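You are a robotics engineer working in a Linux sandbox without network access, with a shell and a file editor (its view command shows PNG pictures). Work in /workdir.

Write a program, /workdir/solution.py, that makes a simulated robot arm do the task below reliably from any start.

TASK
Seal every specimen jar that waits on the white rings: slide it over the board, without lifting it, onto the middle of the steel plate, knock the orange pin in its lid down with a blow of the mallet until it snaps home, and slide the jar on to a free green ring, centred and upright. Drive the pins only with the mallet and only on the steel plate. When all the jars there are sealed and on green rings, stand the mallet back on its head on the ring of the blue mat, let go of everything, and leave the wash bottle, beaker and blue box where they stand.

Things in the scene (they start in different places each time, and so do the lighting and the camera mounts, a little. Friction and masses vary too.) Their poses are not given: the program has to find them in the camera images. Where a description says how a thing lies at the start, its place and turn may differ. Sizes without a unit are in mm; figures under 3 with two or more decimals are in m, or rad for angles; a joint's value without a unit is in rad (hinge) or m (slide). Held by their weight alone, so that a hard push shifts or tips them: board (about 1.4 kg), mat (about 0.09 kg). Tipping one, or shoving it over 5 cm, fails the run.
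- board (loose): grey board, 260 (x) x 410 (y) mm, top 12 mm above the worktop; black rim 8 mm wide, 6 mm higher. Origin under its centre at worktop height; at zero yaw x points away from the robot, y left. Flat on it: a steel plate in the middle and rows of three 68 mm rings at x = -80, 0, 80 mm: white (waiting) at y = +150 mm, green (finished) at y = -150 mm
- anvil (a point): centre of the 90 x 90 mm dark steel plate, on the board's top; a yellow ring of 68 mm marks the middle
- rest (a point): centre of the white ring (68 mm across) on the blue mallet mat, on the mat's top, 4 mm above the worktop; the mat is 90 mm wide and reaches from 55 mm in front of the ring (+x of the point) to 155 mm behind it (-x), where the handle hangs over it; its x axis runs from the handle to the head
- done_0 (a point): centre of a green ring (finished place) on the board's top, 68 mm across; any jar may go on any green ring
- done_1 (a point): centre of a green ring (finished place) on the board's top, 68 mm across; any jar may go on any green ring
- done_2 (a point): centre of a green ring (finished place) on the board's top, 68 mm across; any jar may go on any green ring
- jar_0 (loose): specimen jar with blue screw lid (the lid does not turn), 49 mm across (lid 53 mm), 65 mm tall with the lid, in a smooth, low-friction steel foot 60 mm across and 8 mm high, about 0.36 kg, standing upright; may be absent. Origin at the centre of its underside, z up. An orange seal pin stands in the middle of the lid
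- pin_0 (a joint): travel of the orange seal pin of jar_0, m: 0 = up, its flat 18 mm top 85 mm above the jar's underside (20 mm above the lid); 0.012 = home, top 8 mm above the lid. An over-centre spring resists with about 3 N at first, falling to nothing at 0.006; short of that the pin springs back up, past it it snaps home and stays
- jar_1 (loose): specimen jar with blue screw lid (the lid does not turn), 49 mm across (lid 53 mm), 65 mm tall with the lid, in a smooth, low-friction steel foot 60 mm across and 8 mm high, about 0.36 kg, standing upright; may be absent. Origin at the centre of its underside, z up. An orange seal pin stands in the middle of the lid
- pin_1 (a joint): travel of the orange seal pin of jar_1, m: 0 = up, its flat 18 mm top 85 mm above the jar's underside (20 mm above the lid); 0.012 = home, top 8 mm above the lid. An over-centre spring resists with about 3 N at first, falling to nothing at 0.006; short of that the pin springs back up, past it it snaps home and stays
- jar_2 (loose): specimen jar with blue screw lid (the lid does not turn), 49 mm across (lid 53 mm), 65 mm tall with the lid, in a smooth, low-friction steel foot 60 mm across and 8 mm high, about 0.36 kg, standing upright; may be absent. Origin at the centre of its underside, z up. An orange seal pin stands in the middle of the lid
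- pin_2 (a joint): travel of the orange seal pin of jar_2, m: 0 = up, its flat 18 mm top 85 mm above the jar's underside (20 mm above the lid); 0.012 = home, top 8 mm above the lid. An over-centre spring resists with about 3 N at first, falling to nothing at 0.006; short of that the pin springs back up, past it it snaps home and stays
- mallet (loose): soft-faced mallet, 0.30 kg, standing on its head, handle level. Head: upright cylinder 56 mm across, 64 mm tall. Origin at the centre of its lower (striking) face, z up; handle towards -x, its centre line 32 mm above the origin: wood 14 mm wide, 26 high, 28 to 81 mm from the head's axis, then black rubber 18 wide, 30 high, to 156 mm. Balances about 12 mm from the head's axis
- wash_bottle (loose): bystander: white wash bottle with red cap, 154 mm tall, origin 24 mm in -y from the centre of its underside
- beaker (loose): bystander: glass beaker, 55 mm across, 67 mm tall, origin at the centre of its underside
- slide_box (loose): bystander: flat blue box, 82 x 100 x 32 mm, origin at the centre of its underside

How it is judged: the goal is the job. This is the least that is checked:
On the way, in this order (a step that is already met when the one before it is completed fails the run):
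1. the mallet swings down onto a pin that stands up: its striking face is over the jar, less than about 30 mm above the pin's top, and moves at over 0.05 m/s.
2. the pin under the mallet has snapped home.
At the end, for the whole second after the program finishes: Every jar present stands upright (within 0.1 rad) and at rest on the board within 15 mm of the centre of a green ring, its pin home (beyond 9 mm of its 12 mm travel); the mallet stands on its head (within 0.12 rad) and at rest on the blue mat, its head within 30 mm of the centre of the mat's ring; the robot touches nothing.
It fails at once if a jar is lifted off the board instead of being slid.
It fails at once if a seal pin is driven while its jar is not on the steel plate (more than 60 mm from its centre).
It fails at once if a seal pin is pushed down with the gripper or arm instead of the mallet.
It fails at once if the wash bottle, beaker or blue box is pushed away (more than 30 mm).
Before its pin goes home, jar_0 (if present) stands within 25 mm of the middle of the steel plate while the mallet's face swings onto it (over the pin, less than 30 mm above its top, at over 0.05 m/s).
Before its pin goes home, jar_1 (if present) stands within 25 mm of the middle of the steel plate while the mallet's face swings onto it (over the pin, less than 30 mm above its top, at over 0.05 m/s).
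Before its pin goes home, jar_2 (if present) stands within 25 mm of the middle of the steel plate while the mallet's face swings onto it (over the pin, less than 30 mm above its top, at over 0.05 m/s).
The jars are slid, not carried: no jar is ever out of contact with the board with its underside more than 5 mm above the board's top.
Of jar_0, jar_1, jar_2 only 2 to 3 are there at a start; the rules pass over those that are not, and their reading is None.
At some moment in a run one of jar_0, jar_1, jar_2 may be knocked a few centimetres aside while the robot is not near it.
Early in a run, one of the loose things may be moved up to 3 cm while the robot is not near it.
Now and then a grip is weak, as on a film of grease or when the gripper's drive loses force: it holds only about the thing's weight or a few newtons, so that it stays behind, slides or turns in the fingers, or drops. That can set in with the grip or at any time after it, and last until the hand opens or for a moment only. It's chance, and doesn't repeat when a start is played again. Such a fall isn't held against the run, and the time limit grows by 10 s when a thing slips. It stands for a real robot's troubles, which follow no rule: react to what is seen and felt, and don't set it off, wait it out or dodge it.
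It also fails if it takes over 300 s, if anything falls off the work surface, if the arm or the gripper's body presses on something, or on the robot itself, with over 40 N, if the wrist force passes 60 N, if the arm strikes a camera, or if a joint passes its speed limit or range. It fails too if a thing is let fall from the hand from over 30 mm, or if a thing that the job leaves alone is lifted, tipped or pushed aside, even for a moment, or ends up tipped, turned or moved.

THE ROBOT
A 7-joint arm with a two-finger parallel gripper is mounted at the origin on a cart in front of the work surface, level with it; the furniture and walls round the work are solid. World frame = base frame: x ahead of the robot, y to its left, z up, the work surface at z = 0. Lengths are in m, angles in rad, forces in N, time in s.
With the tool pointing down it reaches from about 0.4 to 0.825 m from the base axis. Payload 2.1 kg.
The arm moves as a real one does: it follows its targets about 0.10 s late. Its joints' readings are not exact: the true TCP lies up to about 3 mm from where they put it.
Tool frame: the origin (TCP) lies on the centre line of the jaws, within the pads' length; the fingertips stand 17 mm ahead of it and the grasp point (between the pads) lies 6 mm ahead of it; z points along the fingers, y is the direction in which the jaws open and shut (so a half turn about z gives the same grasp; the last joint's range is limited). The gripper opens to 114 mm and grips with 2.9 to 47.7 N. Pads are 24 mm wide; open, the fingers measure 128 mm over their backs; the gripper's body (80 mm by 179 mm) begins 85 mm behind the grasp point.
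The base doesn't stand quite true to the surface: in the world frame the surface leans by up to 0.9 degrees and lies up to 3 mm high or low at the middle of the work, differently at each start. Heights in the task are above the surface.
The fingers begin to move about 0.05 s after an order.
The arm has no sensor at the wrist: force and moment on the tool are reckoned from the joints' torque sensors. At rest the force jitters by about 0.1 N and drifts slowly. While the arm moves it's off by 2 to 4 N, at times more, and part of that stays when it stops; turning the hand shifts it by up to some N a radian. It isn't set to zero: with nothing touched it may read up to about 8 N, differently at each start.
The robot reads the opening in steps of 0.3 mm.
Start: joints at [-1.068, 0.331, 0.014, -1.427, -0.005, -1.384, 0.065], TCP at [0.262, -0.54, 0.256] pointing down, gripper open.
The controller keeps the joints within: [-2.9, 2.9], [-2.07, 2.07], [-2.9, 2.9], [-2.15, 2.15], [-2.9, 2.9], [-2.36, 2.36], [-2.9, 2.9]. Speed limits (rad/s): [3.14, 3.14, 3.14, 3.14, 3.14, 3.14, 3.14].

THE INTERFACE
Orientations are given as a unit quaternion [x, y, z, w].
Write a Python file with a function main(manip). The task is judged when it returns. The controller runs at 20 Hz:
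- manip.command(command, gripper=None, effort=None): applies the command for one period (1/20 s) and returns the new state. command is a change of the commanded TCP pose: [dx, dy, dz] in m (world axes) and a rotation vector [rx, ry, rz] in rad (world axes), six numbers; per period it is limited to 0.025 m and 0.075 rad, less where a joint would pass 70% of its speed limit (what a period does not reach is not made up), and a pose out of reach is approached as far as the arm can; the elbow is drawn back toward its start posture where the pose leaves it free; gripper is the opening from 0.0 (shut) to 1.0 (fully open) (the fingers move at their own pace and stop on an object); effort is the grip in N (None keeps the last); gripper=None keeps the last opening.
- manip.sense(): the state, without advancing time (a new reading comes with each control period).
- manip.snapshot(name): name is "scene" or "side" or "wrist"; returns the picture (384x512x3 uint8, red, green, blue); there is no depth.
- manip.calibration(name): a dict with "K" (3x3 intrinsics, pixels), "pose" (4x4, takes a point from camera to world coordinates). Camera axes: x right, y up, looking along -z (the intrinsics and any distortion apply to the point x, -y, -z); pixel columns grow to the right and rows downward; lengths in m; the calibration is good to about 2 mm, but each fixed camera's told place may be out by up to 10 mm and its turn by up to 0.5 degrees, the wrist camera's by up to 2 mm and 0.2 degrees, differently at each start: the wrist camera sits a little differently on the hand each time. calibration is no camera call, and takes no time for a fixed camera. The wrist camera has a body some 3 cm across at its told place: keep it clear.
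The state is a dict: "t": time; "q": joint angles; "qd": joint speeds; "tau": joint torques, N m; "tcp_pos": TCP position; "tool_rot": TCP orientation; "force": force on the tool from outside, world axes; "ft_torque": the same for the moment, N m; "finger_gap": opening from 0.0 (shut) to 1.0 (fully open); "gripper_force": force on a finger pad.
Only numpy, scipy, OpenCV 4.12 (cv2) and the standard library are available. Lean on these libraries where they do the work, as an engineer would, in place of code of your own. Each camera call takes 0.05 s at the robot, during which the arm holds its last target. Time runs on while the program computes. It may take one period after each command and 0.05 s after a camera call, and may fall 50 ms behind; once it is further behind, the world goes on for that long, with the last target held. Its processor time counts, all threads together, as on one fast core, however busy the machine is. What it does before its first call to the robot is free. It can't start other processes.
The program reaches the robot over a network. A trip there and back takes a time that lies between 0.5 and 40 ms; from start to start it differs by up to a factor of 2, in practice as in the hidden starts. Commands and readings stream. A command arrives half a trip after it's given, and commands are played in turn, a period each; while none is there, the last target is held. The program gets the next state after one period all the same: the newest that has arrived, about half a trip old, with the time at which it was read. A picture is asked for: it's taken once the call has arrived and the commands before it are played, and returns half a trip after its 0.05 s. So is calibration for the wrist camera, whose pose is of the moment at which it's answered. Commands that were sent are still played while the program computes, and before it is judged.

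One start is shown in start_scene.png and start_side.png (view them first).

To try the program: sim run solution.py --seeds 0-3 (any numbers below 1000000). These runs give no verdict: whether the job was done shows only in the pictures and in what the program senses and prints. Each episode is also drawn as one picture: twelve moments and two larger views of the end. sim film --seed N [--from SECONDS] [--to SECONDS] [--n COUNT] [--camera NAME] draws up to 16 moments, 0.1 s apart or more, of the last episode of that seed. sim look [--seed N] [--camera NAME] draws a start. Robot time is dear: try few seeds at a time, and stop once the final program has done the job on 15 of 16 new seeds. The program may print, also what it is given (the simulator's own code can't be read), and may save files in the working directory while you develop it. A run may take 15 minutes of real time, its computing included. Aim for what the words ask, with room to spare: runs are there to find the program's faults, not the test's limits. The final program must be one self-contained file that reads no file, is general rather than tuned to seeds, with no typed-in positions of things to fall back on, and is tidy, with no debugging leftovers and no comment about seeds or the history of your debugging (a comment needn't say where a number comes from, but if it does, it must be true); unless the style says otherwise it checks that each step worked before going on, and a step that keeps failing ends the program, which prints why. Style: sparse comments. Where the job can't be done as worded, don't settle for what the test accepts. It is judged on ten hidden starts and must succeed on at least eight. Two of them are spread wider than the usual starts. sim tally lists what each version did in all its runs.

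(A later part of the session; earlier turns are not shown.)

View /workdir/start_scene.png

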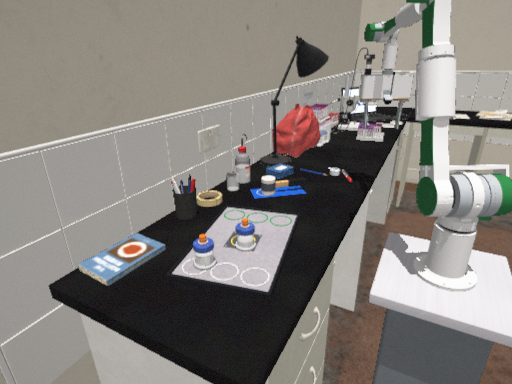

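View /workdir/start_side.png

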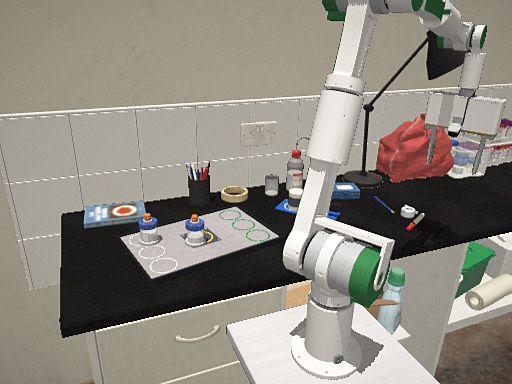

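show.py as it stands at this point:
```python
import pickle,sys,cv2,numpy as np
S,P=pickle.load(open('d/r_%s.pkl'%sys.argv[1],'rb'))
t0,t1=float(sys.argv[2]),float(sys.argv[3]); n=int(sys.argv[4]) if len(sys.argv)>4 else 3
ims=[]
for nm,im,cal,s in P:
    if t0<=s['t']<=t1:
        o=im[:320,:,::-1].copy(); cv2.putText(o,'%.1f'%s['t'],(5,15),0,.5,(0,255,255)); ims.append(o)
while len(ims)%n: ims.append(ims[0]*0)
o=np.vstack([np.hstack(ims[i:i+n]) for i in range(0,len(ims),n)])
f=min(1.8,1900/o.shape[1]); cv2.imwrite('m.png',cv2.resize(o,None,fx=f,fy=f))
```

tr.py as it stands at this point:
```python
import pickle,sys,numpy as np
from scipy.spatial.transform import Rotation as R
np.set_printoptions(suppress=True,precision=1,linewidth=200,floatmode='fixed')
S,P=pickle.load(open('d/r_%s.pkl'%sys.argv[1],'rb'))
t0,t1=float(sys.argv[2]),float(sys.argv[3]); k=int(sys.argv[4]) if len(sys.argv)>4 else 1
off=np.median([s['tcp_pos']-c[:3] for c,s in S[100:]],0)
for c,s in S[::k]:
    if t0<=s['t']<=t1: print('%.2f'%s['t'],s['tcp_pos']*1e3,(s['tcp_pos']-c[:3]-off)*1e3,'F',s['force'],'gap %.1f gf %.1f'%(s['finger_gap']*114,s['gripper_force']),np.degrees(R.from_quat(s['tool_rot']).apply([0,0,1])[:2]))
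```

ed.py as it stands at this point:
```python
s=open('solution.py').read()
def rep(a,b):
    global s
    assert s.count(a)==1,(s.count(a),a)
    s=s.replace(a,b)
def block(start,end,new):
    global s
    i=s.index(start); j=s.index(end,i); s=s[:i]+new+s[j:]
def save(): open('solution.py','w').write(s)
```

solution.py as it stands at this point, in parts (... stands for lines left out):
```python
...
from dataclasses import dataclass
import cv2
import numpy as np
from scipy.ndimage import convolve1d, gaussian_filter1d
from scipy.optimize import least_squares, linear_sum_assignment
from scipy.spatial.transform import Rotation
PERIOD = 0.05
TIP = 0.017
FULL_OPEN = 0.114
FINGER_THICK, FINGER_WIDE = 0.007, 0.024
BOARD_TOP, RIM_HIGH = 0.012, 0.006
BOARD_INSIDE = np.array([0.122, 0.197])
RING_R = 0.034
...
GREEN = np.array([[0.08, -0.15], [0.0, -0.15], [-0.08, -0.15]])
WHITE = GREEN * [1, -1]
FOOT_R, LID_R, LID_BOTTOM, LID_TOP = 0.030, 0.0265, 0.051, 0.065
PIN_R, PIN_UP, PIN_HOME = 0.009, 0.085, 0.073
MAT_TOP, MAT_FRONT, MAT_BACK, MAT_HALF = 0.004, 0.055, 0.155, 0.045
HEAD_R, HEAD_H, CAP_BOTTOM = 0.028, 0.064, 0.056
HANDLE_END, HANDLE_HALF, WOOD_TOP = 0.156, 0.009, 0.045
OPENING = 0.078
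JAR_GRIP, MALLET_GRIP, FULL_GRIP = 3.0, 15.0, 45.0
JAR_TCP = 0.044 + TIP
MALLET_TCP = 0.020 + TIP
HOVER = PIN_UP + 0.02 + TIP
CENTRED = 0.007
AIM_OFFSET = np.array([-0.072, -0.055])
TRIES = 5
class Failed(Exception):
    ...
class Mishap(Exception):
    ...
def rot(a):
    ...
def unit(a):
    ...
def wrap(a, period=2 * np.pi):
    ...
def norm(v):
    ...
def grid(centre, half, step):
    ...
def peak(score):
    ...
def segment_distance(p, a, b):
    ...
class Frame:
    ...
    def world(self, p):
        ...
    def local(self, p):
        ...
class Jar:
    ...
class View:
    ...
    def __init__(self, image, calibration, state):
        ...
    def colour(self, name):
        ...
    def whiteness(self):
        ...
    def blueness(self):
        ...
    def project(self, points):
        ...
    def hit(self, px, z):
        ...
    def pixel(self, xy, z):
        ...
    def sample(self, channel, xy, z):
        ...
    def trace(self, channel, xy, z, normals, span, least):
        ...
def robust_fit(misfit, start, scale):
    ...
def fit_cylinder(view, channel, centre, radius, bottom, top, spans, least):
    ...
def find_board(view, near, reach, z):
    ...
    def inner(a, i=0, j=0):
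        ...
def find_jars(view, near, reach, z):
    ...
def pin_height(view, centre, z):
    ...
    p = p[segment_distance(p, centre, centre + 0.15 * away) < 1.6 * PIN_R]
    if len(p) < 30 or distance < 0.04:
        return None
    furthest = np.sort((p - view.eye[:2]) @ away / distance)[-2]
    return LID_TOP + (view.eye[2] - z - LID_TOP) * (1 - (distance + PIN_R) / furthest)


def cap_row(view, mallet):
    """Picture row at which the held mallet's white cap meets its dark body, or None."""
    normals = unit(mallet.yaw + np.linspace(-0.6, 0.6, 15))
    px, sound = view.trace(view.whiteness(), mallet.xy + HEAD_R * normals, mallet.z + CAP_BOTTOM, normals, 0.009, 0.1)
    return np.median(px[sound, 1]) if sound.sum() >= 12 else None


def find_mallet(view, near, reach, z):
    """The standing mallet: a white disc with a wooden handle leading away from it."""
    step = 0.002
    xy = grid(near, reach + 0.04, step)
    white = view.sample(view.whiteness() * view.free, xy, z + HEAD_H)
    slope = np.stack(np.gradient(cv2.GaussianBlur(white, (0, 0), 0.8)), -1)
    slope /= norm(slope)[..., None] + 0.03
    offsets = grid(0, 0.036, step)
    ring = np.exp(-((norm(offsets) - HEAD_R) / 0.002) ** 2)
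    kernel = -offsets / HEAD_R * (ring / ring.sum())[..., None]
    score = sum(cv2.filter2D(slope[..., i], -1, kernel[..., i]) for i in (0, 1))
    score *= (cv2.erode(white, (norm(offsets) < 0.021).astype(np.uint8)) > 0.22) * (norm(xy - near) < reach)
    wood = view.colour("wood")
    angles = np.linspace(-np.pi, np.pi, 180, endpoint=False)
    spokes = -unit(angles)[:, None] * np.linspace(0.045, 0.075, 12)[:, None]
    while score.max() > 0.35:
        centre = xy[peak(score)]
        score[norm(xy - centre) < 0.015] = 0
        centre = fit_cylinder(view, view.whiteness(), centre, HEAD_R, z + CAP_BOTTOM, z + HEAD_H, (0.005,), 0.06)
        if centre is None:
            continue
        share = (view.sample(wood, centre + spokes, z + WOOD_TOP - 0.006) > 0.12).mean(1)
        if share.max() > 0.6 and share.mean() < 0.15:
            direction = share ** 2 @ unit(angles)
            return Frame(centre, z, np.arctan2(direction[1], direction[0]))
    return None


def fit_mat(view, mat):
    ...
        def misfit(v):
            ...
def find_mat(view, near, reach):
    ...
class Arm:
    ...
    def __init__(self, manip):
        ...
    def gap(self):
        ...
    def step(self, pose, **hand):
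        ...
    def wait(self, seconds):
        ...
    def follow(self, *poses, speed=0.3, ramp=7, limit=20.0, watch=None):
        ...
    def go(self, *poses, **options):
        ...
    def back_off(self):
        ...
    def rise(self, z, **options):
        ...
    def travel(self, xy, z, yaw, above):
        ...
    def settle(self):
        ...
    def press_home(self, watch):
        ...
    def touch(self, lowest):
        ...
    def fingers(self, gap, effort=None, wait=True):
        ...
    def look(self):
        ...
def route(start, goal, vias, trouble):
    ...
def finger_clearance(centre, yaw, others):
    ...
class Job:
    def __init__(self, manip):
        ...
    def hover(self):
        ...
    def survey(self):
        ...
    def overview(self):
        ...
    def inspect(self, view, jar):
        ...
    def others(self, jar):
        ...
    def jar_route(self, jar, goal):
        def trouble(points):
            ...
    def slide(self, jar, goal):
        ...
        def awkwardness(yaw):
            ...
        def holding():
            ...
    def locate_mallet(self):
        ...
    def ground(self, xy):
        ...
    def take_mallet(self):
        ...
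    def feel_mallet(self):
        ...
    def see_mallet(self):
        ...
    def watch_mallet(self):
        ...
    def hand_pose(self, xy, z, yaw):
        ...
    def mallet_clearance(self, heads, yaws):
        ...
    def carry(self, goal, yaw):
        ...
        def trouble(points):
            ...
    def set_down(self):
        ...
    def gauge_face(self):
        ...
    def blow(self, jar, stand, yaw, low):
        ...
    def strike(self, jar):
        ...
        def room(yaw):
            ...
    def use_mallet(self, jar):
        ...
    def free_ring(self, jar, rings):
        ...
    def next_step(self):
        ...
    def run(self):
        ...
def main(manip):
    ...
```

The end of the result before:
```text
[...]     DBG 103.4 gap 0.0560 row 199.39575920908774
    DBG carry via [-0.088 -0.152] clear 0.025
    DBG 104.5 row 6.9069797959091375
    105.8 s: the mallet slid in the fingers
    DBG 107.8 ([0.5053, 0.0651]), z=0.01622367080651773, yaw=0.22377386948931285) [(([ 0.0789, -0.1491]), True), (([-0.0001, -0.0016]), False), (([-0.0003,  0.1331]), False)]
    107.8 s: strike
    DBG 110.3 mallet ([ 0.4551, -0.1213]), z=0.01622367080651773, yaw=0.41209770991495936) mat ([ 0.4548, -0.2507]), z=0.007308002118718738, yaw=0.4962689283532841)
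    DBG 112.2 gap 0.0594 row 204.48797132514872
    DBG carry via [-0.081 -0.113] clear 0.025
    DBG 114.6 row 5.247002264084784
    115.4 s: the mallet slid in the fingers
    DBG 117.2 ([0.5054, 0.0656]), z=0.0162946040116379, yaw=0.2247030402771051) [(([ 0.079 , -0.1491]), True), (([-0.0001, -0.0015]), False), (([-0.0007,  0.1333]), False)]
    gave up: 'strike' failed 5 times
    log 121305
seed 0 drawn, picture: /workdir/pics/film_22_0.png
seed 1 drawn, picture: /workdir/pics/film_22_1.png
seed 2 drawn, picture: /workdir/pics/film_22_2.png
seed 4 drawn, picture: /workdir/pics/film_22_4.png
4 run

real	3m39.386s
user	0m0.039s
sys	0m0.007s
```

```bash
cd /workdir; python3 show.py 129837 16 33 3; python3 tr.py 129837 16.4 19.6 2; python3 tr.py 129837 31.4 34.3 2;python3 tr.py 105751 20.2 21.7
```

View /workdir/m.png

```text
16.43 [ 593.8 -334.1   40.9] [ 0.3 -0.6 -1.2] F [1.8 1.7 1.1] gap 56.0 gf 15.0 [-0.0 -0.1]
16.52 [ 593.8 -334.1   40.8] [ 0.4 -0.6 -1.2] F [1.3 2.4 2.7] gap 56.0 gf 15.0 [-0.0 -0.1]
16.68 [ 593.8 -334.1   40.8] [ 0.4 -0.6 -2.7] F [1.0 2.3 4.2] gap 56.0 gf 15.0 [-0.1 -0.1]
16.77 [ 592.7 -332.8   41.2] [-0.8  0.7 -9.8] F [ 3.1  1.8 -4.7] gap 56.0 gf 15.0 [-0.2  0.1]
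16.88 [ 589.8 -330.3   46.6] [ -3.7   3.2 -15.8] F [ 2.9  3.4 -6.8] gap 56.0 gf 15.0 [-0.7  0.4]
16.98 [ 589.1 -330.5   58.3] [ -4.4   3.0 -10.8] F [ 0.4  3.0 -4.4] gap 56.0 gf 15.0 [-0.7  0.4]
17.07 [ 592.8 -333.1   66.7] [-0.7  0.5 -3.6] F [ 2.0  4.0 -4.3] gap 56.0 gf 15.0 [-0.1 -0.0]
17.23 [ 592.8 -332.8   68.9] [-0.0 -1.1 -1.4] F [ 1.9  5.5 -4.5] gap 56.0 gf 15.0 [-0.1  0.0]
17.33 [ 593.6 -332.6   70.4] [  4.2 -10.3   0.1] F [ 3.3  2.3 -5.9] gap 56.0 gf 15.0 [ 0.2 -0.2]
17.43 [ 589.3 -322.2   70.6] [  6.1 -16.8   0.3] F [ 2.7  1.2 -3.6] gap 56.0 gf 15.0 [ 0.1 -0.1]
17.53 [ 583.7 -304.1   70.4] [  7.3 -17.5   0.1] F [ 3.1  2.9 -4.1] gap 56.0 gf 15.0 [ 0.1 -0.1]
17.68 [ 574.4 -274.8   71.0] [ 4.8 -7.1  0.7] F [ 0.9  4.7 -4.4] gap 56.0 gf 15.0 [-0.3  0.3]
17.78 [ 571.7 -265.2   70.6] [  8.9 -16.3   0.3] F [ 5.3  4.2 -2.5] gap 56.0 gf 15.0 [ 0.3 -0.1]
17.88 [ 561.7 -248.2   70.6] [  5.8 -18.1   0.3] F [ 3.1  1.8 -4.2] gap 56.0 gf 15.0 [-0.1 -0.0]
17.98 [ 555.0 -227.9   70.5] [  5.9 -16.6   0.2] F [ 0.3  1.6 -4.3] gap 56.0 gf 15.0 [-0.2  0.0]
18.08 [ 549.5 -209.0   70.7] [  7.2 -16.4   0.4] F [ 2.4  1.7 -4.4] gap 56.0 gf 15.0 [ 0.0 -0.0]
18.23 [ 540.3 -181.4   71.0] [1.4 1.8 0.7] F [ 1.1  5.8 -2.3] gap 55.7 gf 45.0 [-0.2  0.3]
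18.33 [ 540.5 -182.2   70.1] [1.6 0.9 2.6] F [ 1.7  1.8 -2.8] gap 55.7 gf 45.0 [ 0.1 -0.1]
18.43 [ 541.1 -184.5   69.1] [ 2.2 -1.4  4.4] F [ 1.1  3.1 -2.9] gap 55.7 gf 45.0 [ 0.4 -0.2]
18.53 [ 540.1 -184.0   66.1] [ 1.2 -0.8  4.2] F [ 2.1  3.0 -2.2] gap 55.7 gf 45.0 [ 0.3 -0.1]
18.63 [ 539.5 -183.8   62.5] [ 0.7 -0.7  3.4] F [ 3.3  2.7 -2.5] gap 55.7 gf 45.0 [ 0.2 -0.1]
18.73 [ 539.1 -184.0   59.1] [ 0.2 -0.9  2.8] F [ 3.1  1.3 -3.5] gap 55.7 gf 45.0 [ 0.1 -0.1]
18.83 [ 538.9 -184.2   55.8] [-0.0 -1.0  2.3] F [ 3.0  1.9 -2.3] gap 55.7 gf 45.0 [ 0.0 -0.1]
18.93 [ 538.9 -184.2   55.1] [ 0.1 -1.1  4.4] F [ 3.2  1.2 11.6] gap 55.7 gf 45.0 [-0.0 -0.1]
19.03 [ 538.9 -184.2   55.1] [ 0.1 -1.1 -0.5] F [3.1 0.6 9.7] gap 55.7 gf 45.0 [-0.1 -0.1]
19.13 [ 538.6 -184.1   54.8] [-0.2 -1.0 -0.9] F [2.6 0.4 1.4] gap 64.0 gf 0.2 [-0.1 -0.1]
19.23 [ 538.6 -183.8   54.5] [-0.2 -0.6 -1.1] F [2.9 0.2 0.8] gap 75.2 gf 0.3 [-0.1 -0.1]
19.33 [ 539.5 -183.8   54.4] [ 0.6 -0.6 -1.3] F [ 4.0  1.1 -0.6] gap 77.5 gf 0.3 [ 0.0 -0.1]
19.43 [ 539.2 -183.6   54.3] [ 0.3 -0.4 -1.3] F [ 3.8  1.1 -1.3] gap 78.1 gf 0.4 [-0.0 -0.1]
19.53 [ 539.1 -183.5   54.4] [ 0.2 -0.4 -1.3] F [ 3.7  0.1 -1.3] gap 78.1 gf 0.4 [-0.1 -0.1]
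31.41 [ 527.8 -214.2   37.1] [ 1.2  0.5 -1.0] F [2.9 3.3 0.8] gap 56.0 gf 14.9 [ 0.1 -0.0]
31.51 [ 527.8 -214.3   37.1] [ 1.1  0.4 -1.0] F [2.5 3.1 1.4] gap 56.0 gf 14.9 [ 0.1 -0.0]
31.66 [ 527.3 -215.0   36.9] [ 0.6 -0.3 -2.6] F [ 2.1  3.6 -0.6] gap 56.0 gf 15.0 [ 0.0 -0.1]
31.76 [ 525.3 -214.7   37.4] [-1.4  0.0 -9.6] F [ 3.0  3.4 -3.3] gap 56.0 gf 15.0 [-0.3  0.0]
31.86 [ 522.4 -214.2   44.2] [ -4.2   0.5 -15.3] F [ 1.0  2.7 -3.0] gap 56.0 gf 15.0 [-0.6  0.2]
31.96 [ 522.2 -214.8   57.2] [ -4.4  -0.1 -11.0] F [ 3.5  3.5 -2.9] gap 56.0 gf 15.0 [-0.6  0.2]
32.06 [ 524.7 -215.7   66.5] [-1.9 -1.0 -4.1] F [ 2.2  3.2 -2.0] gap 56.0 gf 15.0 [-0.2  0.0]
32.21 [ 526.7 -215.8   69.5] [-0.0 -1.1 -1.1] F [ 0.9  1.9 -3.8] gap 55.7 gf 20.0 [ 0.0 -0.1]
32.31 [ 526.6 -215.8   69.5] [-0.0 -1.0  1.7] F [ 1.2  1.7 -3.0] gap 55.7 gf 20.0 [ 0.0 -0.1]
32.41 [ 527.0 -215.6   69.5] [ 0.4 -0.9  4.5] F [ 0.6  2.4 -1.0] gap 55.7 gf 20.0 [ 0.1 -0.1]
32.51 [ 527.8 -215.7   68.1] [ 1.2 -1.0  5.9] F [-0.6  2.2  1.4] gap 55.7 gf 20.0 [ 0.1 -0.1]
32.61 [ 528.6 -215.9   64.5] [ 1.9 -1.1  5.1] F [0.7 0.9 2.4] gap 55.7 gf 20.0 [ 0.2 -0.2]
32.71 [ 528.9 -215.9   60.4] [ 2.3 -1.2  3.8] F [0.9 1.8 3.8] gap 56.0 gf 20.0 [ 0.3 -0.2]
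32.81 [ 528.4 -215.8   56.8] [ 1.8 -1.1  3.0] F [2.7 2.8 1.1] gap 56.0 gf 20.0 [ 0.2 -0.2]
32.91 [ 527.6 -215.7   53.4] [ 0.9 -1.0  2.4] F [3.4 1.3 2.7] gap 56.0 gf 20.0 [ 0.1 -0.2]
33.01 [ 527.1 -215.6   50.3] [ 0.4 -0.9  2.1] F [1.3 0.9 2.9] gap 56.0 gf 20.0 [-0.0 -0.2]
33.11 [ 526.8 -215.6   47.3] [ 0.1 -0.9  1.9] F [1.4 1.1 1.5] gap 56.0 gf 20.0 [-0.1 -0.2]
33.21 [ 526.6 -215.6   44.5] [-0.1 -0.9  1.9] F [1.5 1.1 3.2] gap 56.0 gf 20.0 [-0.1 -0.2]
33.31 [ 526.5 -215.4   41.6] [-0.1 -0.7  1.8] F [2.4 0.9 3.0] gap 56.0 gf 20.0 [-0.1 -0.1]
33.41 [ 526.6 -215.1   38.8] [-0.1 -0.4  1.8] F [2.1 0.4 1.1] gap 56.0 gf 20.0 [-0.1 -0.1]
33.51 [ 526.6 -214.9   36.0] [-0.1 -0.2  1.7] F [1.1 2.1 2.0] gap 56.0 gf 20.0 [-0.1 -0.1]
33.61 [ 526.6 -214.8   33.1] [-0.0 -0.1  1.7] F [0.2 1.6 2.2] gap 56.0 gf 20.0 [-0.1 -0.0]
33.71 [ 526.6 -214.7   30.3] [-0.0  0.0  1.7] F [2.9 1.5 1.3] gap 56.0 gf 20.0 [-0.1 -0.0]
33.81 [ 526.7 -214.7   27.5] [-0.0  0.1  1.7] F [2.0 2.3 1.7] gap 56.0 gf 20.0 [-0.1 -0.0]
33.91 [ 526.7 -214.6   24.8] [-0.0  0.1  0.4] F [1.4 0.9 1.7] gap 56.0 gf 20.0 [-0.1 -0.0]
34.01 [ 526.7 -214.5   23.4] [-0.0  0.3 -1.0] F [ 3.6 -1.0 -0.3] gap 64.3 gf 0.9 [-0.1 -0.0]
34.11 [ 524.4 -219.2   23.7] [-2.3 -4.5 -0.7] F [1.9 0.2 1.2] gap 75.2 gf 1.9 [-0.2 -0.3]
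34.21 [ 524.2 -220.1   23.8] [-2.5 -5.4 -0.6] F [ 1.5 -0.8  0.5] gap 77.5 gf 2.7 [-0.2 -0.4]
20.23 [ 450.5 -118.6   55.8] [-0.0  0.0  2.4] F [-6.5 -0.2 -6.0] gap 56.0 gf 15.0 [0.0 0.0]
20.28 [ 450.5 -118.6   54.4] [-0.1  0.0  2.3] F [-6.7 -0.8 -6.0] gap 56.0 gf 15.0 [-0.0  0.0]
20.33 [ 450.5 -118.6   52.9] [-0.1  0.0  2.3] F [-5.7 -0.2 -5.2] gap 56.0 gf 15.0 [-0.0  0.0]
20.38 [ 450.5 -118.6   51.5] [-0.1  0.0  2.3] F [-6.0 -1.7 -5.6] gap 56.0 gf 15.0 [-0.0  0.0]
20.43 [ 450.5 -118.6   50.1] [-0.1  0.0  2.3] F [-4.6 -1.1 -5.9] gap 56.0 gf 15.0 [-0.0  0.0]
20.48 [ 450.6 -118.6   49.1] [-0.0  0.0  2.7] F [-4.0 -0.2 -0.6] gap 56.0 gf 15.0 [-0.0  0.0]
20.53 [ 450.6 -118.6   49.0] [-0.0 -0.0  4.0] F [-3.9  0.0  9.3] gap 56.0 gf 15.0 [-0.1  0.0]
20.58 [ 450.6 -118.6   48.9] [-0.0 -0.0  0.0] F [-5.0  0.9 13.6] gap 56.0 gf 15.0 [-0.1  0.1]
20.69 [ 450.6 -118.6   49.0] [ 0.0 -0.0 -0.2] F [-3.6  0.0  5.4] gap 56.0 gf 15.0 [-0.1  0.0]
20.74 [ 450.6 -118.6   49.0] [ 0.0 -0.0 -1.4] F [-3.7  0.0  4.8] gap 56.0 gf 15.0 [-0.1  0.0]
20.79 [ 450.6 -118.6   49.1] [ 0.0 -0.0 -4.1] F [-3.8 -0.1  0.3] gap 56.0 gf 15.0 [-0.0  0.0]
20.84 [ 449.9 -118.4   49.4] [-0.7  0.2 -8.0] F [-3.2 -1.7 -7.2] gap 56.0 gf 15.0 [-0.1  0.0]
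20.89 [ 447.0 -117.7   50.9] [-3.1  1.0  1.5] F [-6.0  0.1 -7.2] gap 56.0 gf 15.0 [-0.5  0.2]
20.94 [ 445.9 -117.7   50.5] [-4.2  1.0  1.1] F [-7.2  1.1 -9.4] gap 56.0 gf 15.0 [-0.7  0.2]
20.99 [ 448.6 -118.6   49.9] [-1.5  0.1  0.5] F [-7.0 -0.3 -5.3] gap 56.0 gf 15.0 [-0.2  0.1]
21.04 [ 451.6 -119.2   49.9] [ 1.5 -0.5  0.5] F [-5.4 -0.4 -6.9] gap 56.0 gf 15.0 [ 0.3 -0.0]
21.09 [ 450.4 -118.7   49.7] [0.3 0.0 1.7] F [-6.0 -0.2 -7.0] gap 56.0 gf 15.0 [0.1 0.0]
21.14 [ 448.9 -118.3   49.3] [-1.2  0.4  2.7] F [-6.6  0.5 -5.6] gap 56.0 gf 15.0 [-0.2  0.1]
21.19 [ 449.3 -118.6   49.0] [-0.8  0.1  3.9] F [-7.9  1.2  5.5] gap 56.0 gf 15.0 [-0.2  0.1]
21.24 [ 449.5 -118.7   49.0] [-0.6  0.0 -0.0] F [-9.6  2.3 12.8] gap 56.0 gf 15.0 [-0.2  0.1]
21.29 [ 449.5 -118.7   49.0] [-0.6  0.0  0.0] F [-8.8  2.3  8.6] gap 56.0 gf 15.0 [-0.1  0.1]
21.34 [ 450.8 -119.0   48.6] [ 0.7 -0.3 -0.4] F [-6.5  1.3 -2.1] gap 58.9 gf 0.0 [0.1 0.0]
21.39 [ 452.2 -119.4   48.9] [ 2.1 -0.7 -0.1] F [-5.2 -0.3 -1.3] gap 64.3 gf 0.0 [ 0.3 -0.1]
21.44 [ 450.3 -118.8   48.8] [ 0.2 -0.1 -0.2] F [-6.5  2.4 -4.3] gap 70.6 gf 0.0 [0.0 0.0]
21.49 [ 448.7 -118.5   48.7] [-1.4  0.2 -0.3] F [-7.5  1.7 -4.8] gap 75.5 gf 0.0 [-0.3  0.1]
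21.54 [ 449.8 -118.7   48.9] [-0.3 -0.0 -0.1] F [-6.2  1.0 -4.5] gap 77.0 gf 0.0 [-0.1  0.0]
21.59 [ 451.3 -119.0   48.8] [ 1.2 -0.3 -0.2] F [-5.2  0.3 -5.9] gap 77.8 gf 0.0 [ 0.2 -0.0]
21.64 [ 451.0 -118.9   48.8] [ 0.9 -0.2 -0.2] F [-6.0  1.1 -6.1] gap 77.8 gf 0.0 [ 0.2 -0.0]
21.69 [ 450.4 -118.8   48.9] [ 0.3 -0.1 -0.1] F [-6.1  0.8 -4.8] gap 77.8 gf 0.0 [0.0 0.0]
```

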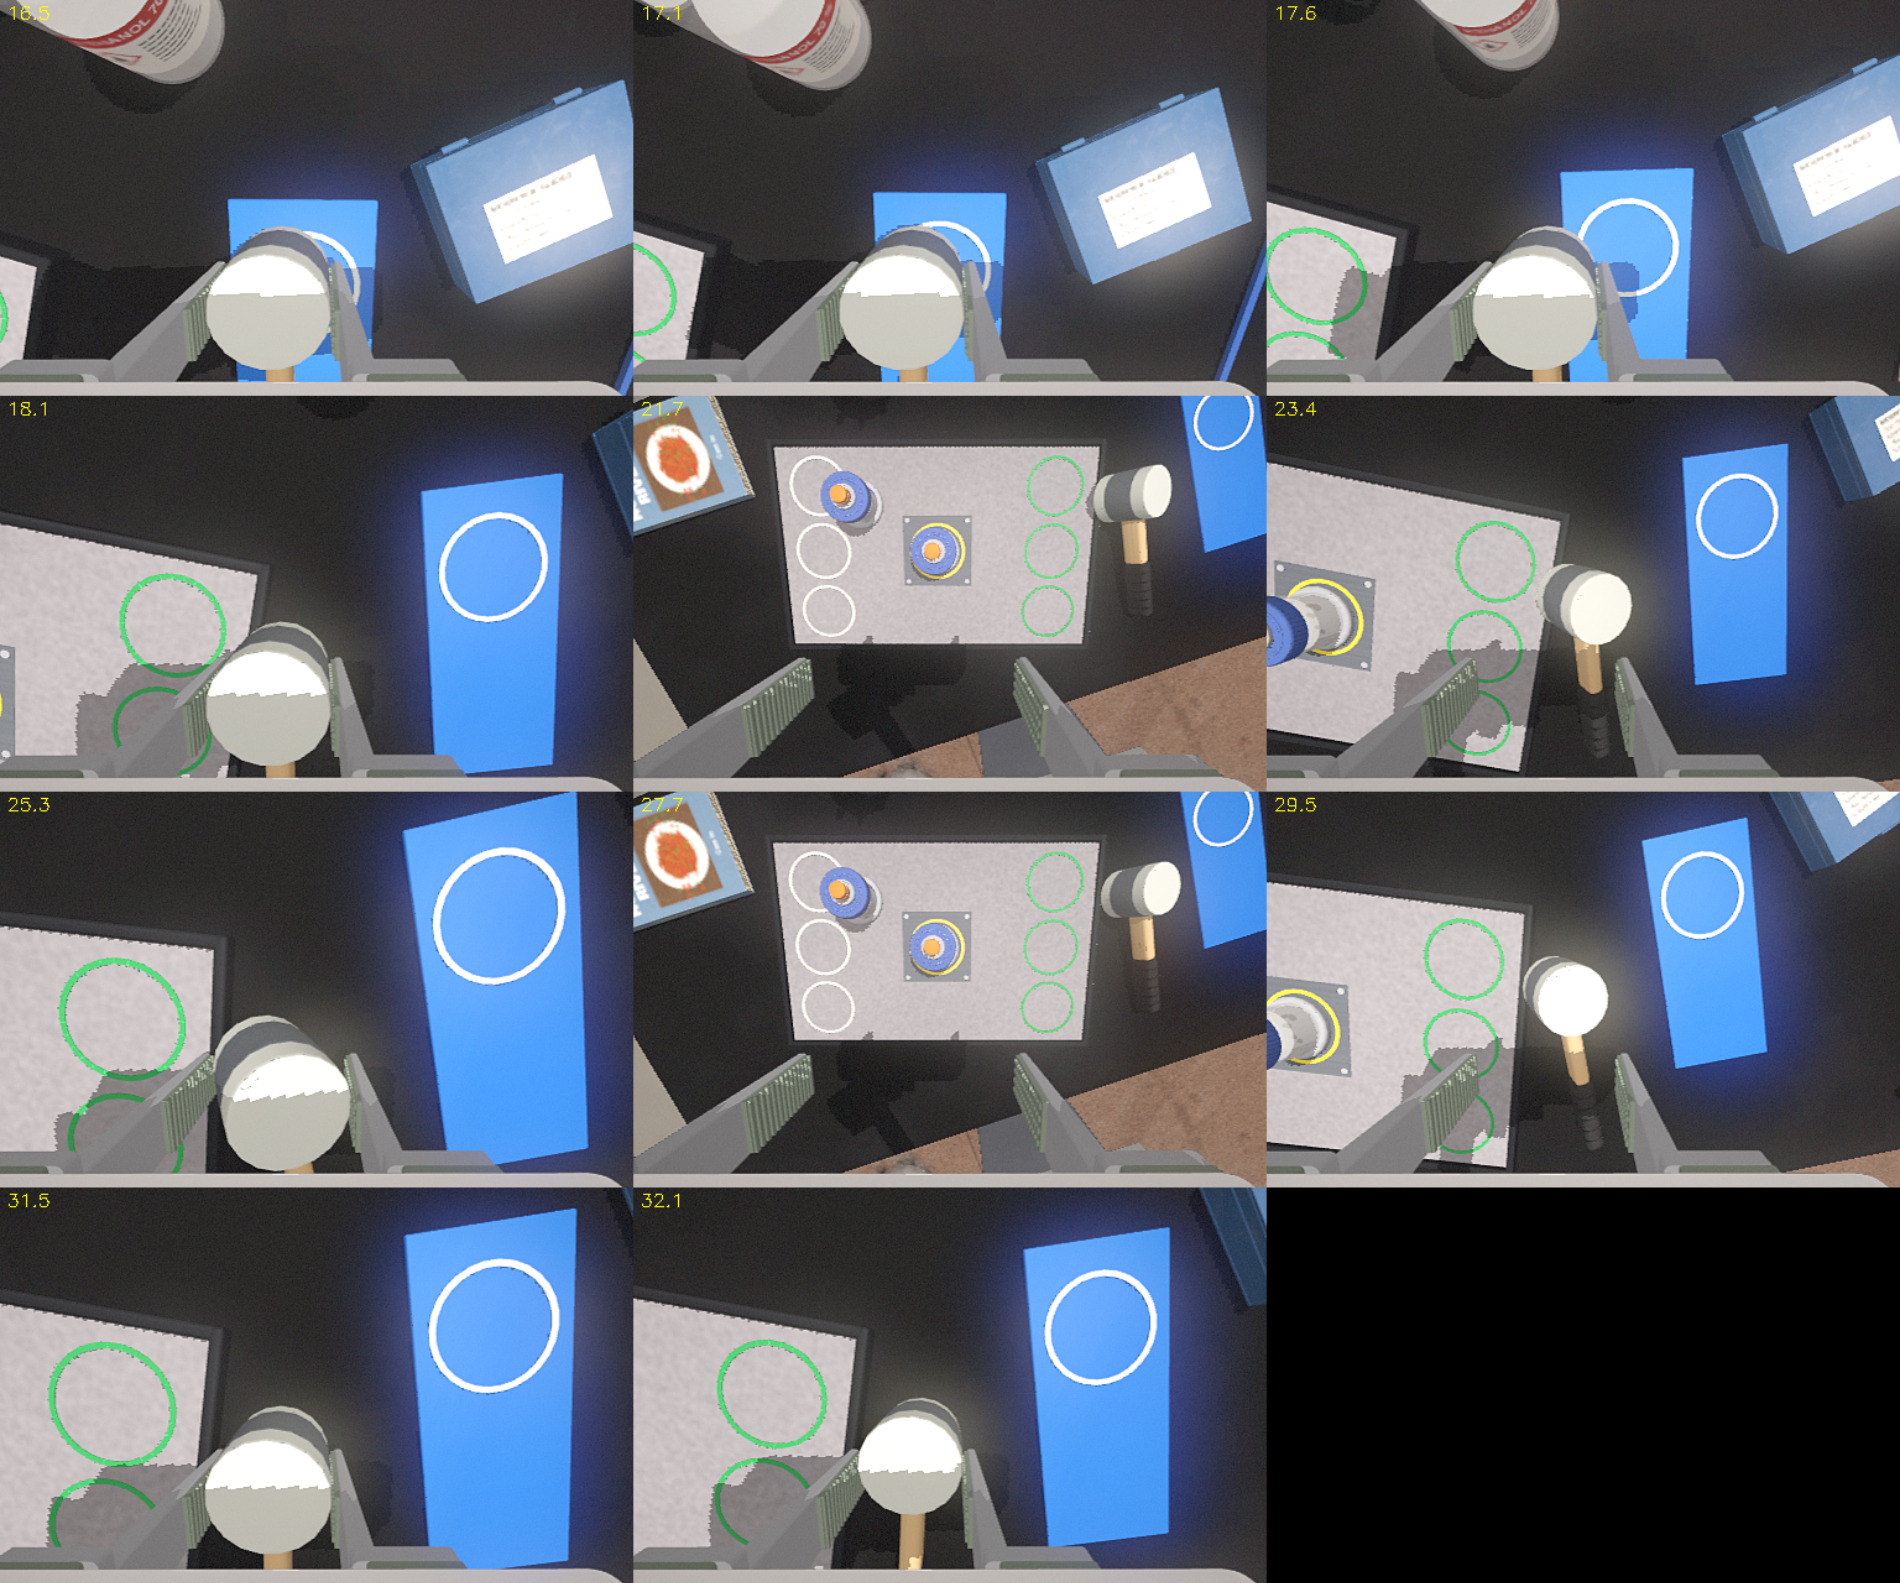

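```bash
cd /workdir; python3 - <<'E'
from ed import *
block("def cap_row(","def find_mallet",'''def cap_row(view, mallet):
    """Picture row at which the held mallet's white cap meets its dark body, or None."""
    normals = unit(mallet.yaw + np.linspace(-0.6, 0.6, 15))
    front, white = mallet.xy + HEAD_R * normals, view.whiteness()
    body = np.median(view.sample(white, front[None], mallet.z + HEAD_H / 2))
    px, sound = view.trace(np.minimum(white / (body + 0.01), 1.6), front, mallet.z + CAP_BOTTOM, normals, 0.009, 0.3)
    return np.median(px[sound, 1]) if sound.sum() >= 12 else None


''')
save()
E
cat > t3.py <<'E'
from solution import *
import pickle,glob,sys
crops=[]
for f in sys.argv[1:] or sorted(glob.glob('d/r_*.pkl')):
    S,P=pickle.load(open(f,'rb')); ref=None
    for n,im,cal,s in P:
        if s['gripper_force']<8: 
            ref=None; continue
        if ref is None:
            ref=View(im,cal,s); a=Rotation.from_quat(s['tool_rot']).apply([1,0,0]); g=Frame(ref.tcp[:2],ref.tcp[2]-MALLET_TCP,np.arctan2(a[1],a[0])); r0=cap_row(ref,g); im0=im
            print('\n',f[4:10],'%.1f'%s['t'],r0 and round(r0,1),end=': '); continue
        ref.rgb=im.astype(np.float32); r=cap_row(ref,g)
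        print('None' if r is None or r0 is None else '%.1f'%(r-r0),end=' ')
        if r is None or r0 is None or abs(r-r0)>2.5:
            o=np.hstack([im0[150:320,130:310],im[150:320,130:310]])[...,::-1].copy(); cv2.putText(o,'%s %.1f'%(f[4:10],s['t']),(5,15),0,.5,(0,255,255)); crops.append(o)
while len(crops)%4 or not crops: crops.append(np.zeros((170,360,3),np.uint8))
cv2.imwrite('m.png',np.vstack([np.hstack(crops[i:i+4]) for i in range(0,len(crops),4)]))
E
python3 t3.py
```

View /workdir/m.png

```text

 098309 16.3 195.7: -0.0 -0.4 0.2 
 098309 25.4 203.8: 0.9 1.0 1.1 -2.3 
 098309 34.4 196.0: 0.2 0.3 0.4 
 098309 43.4 197.1: 0.4 -0.1 0.2 
 098309 52.4 196.5: 0.7 0.2 -0.0 
 102885 15.1 203.7: 0.8 0.9 0.2 0.8 1.8 1.9 1.9 1.6 1.5 1.8 1.8 1.9 1.9 2.0 1.8 2.0 1.9 0.8 0.9 0.9 0.8 
 102885 59.0 197.5: 0.0 -0.0 0.1 0.0 0.3 -0.0 0.2 0.1 0.0 0.2 0.1 0.1 0.0 0.2 0.1 0.0 -0.0 
 102885 94.6 204.6: -0.4 0.1 -1.0 0.8 0.9 1.1 1.0 0.7 0.9 0.9 0.9 1.0 1.1 0.9 0.8 0.0 0.1 -0.3 
 105751 16.8 202.4: -0.1 -0.0 0.6 0.9 0.9 0.5 
 105751 26.7 202.2: -5.3 
 105751 33.9 201.2: 0.3 0.3 0.1 
 105751 42.6 199.7: 0.0 -0.1 -0.3 
 105751 51.7 198.9: -0.3 0.0 0.0 
 121305 20.9 197.4: -0.2 0.2 -0.2 
 121305 30.6 199.2: 0.3 0.2 0.3 0.2 
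 121305 39.7 198.5: -0.1 0.0 -0.2 -0.0 -0.1 -0.1 -0.1 0.1 -0.1 -0.1 -0.0 -0.2 
 121305 56.0 199.4: 0.0 -0.0 
 121305 81.0 200.3: -0.7 0.1 
 121305 89.3 201.6: 
 121305 96.3 201.5: 
 121305 103.4 197.4: -0.2 -0.2 
 121305 112.2 202.8: 1.5 1.6 1.6 -2.8 
 129837 16.5 199.8: 0.1 -0.3 -0.4 
 129837 25.3 204.2: 
 129837 31.5 196.9: None 
 129837 41.8 199.7: -6.0 -6.9 
 129837 51.2 200.2: 0.1 0.2 0.6
```

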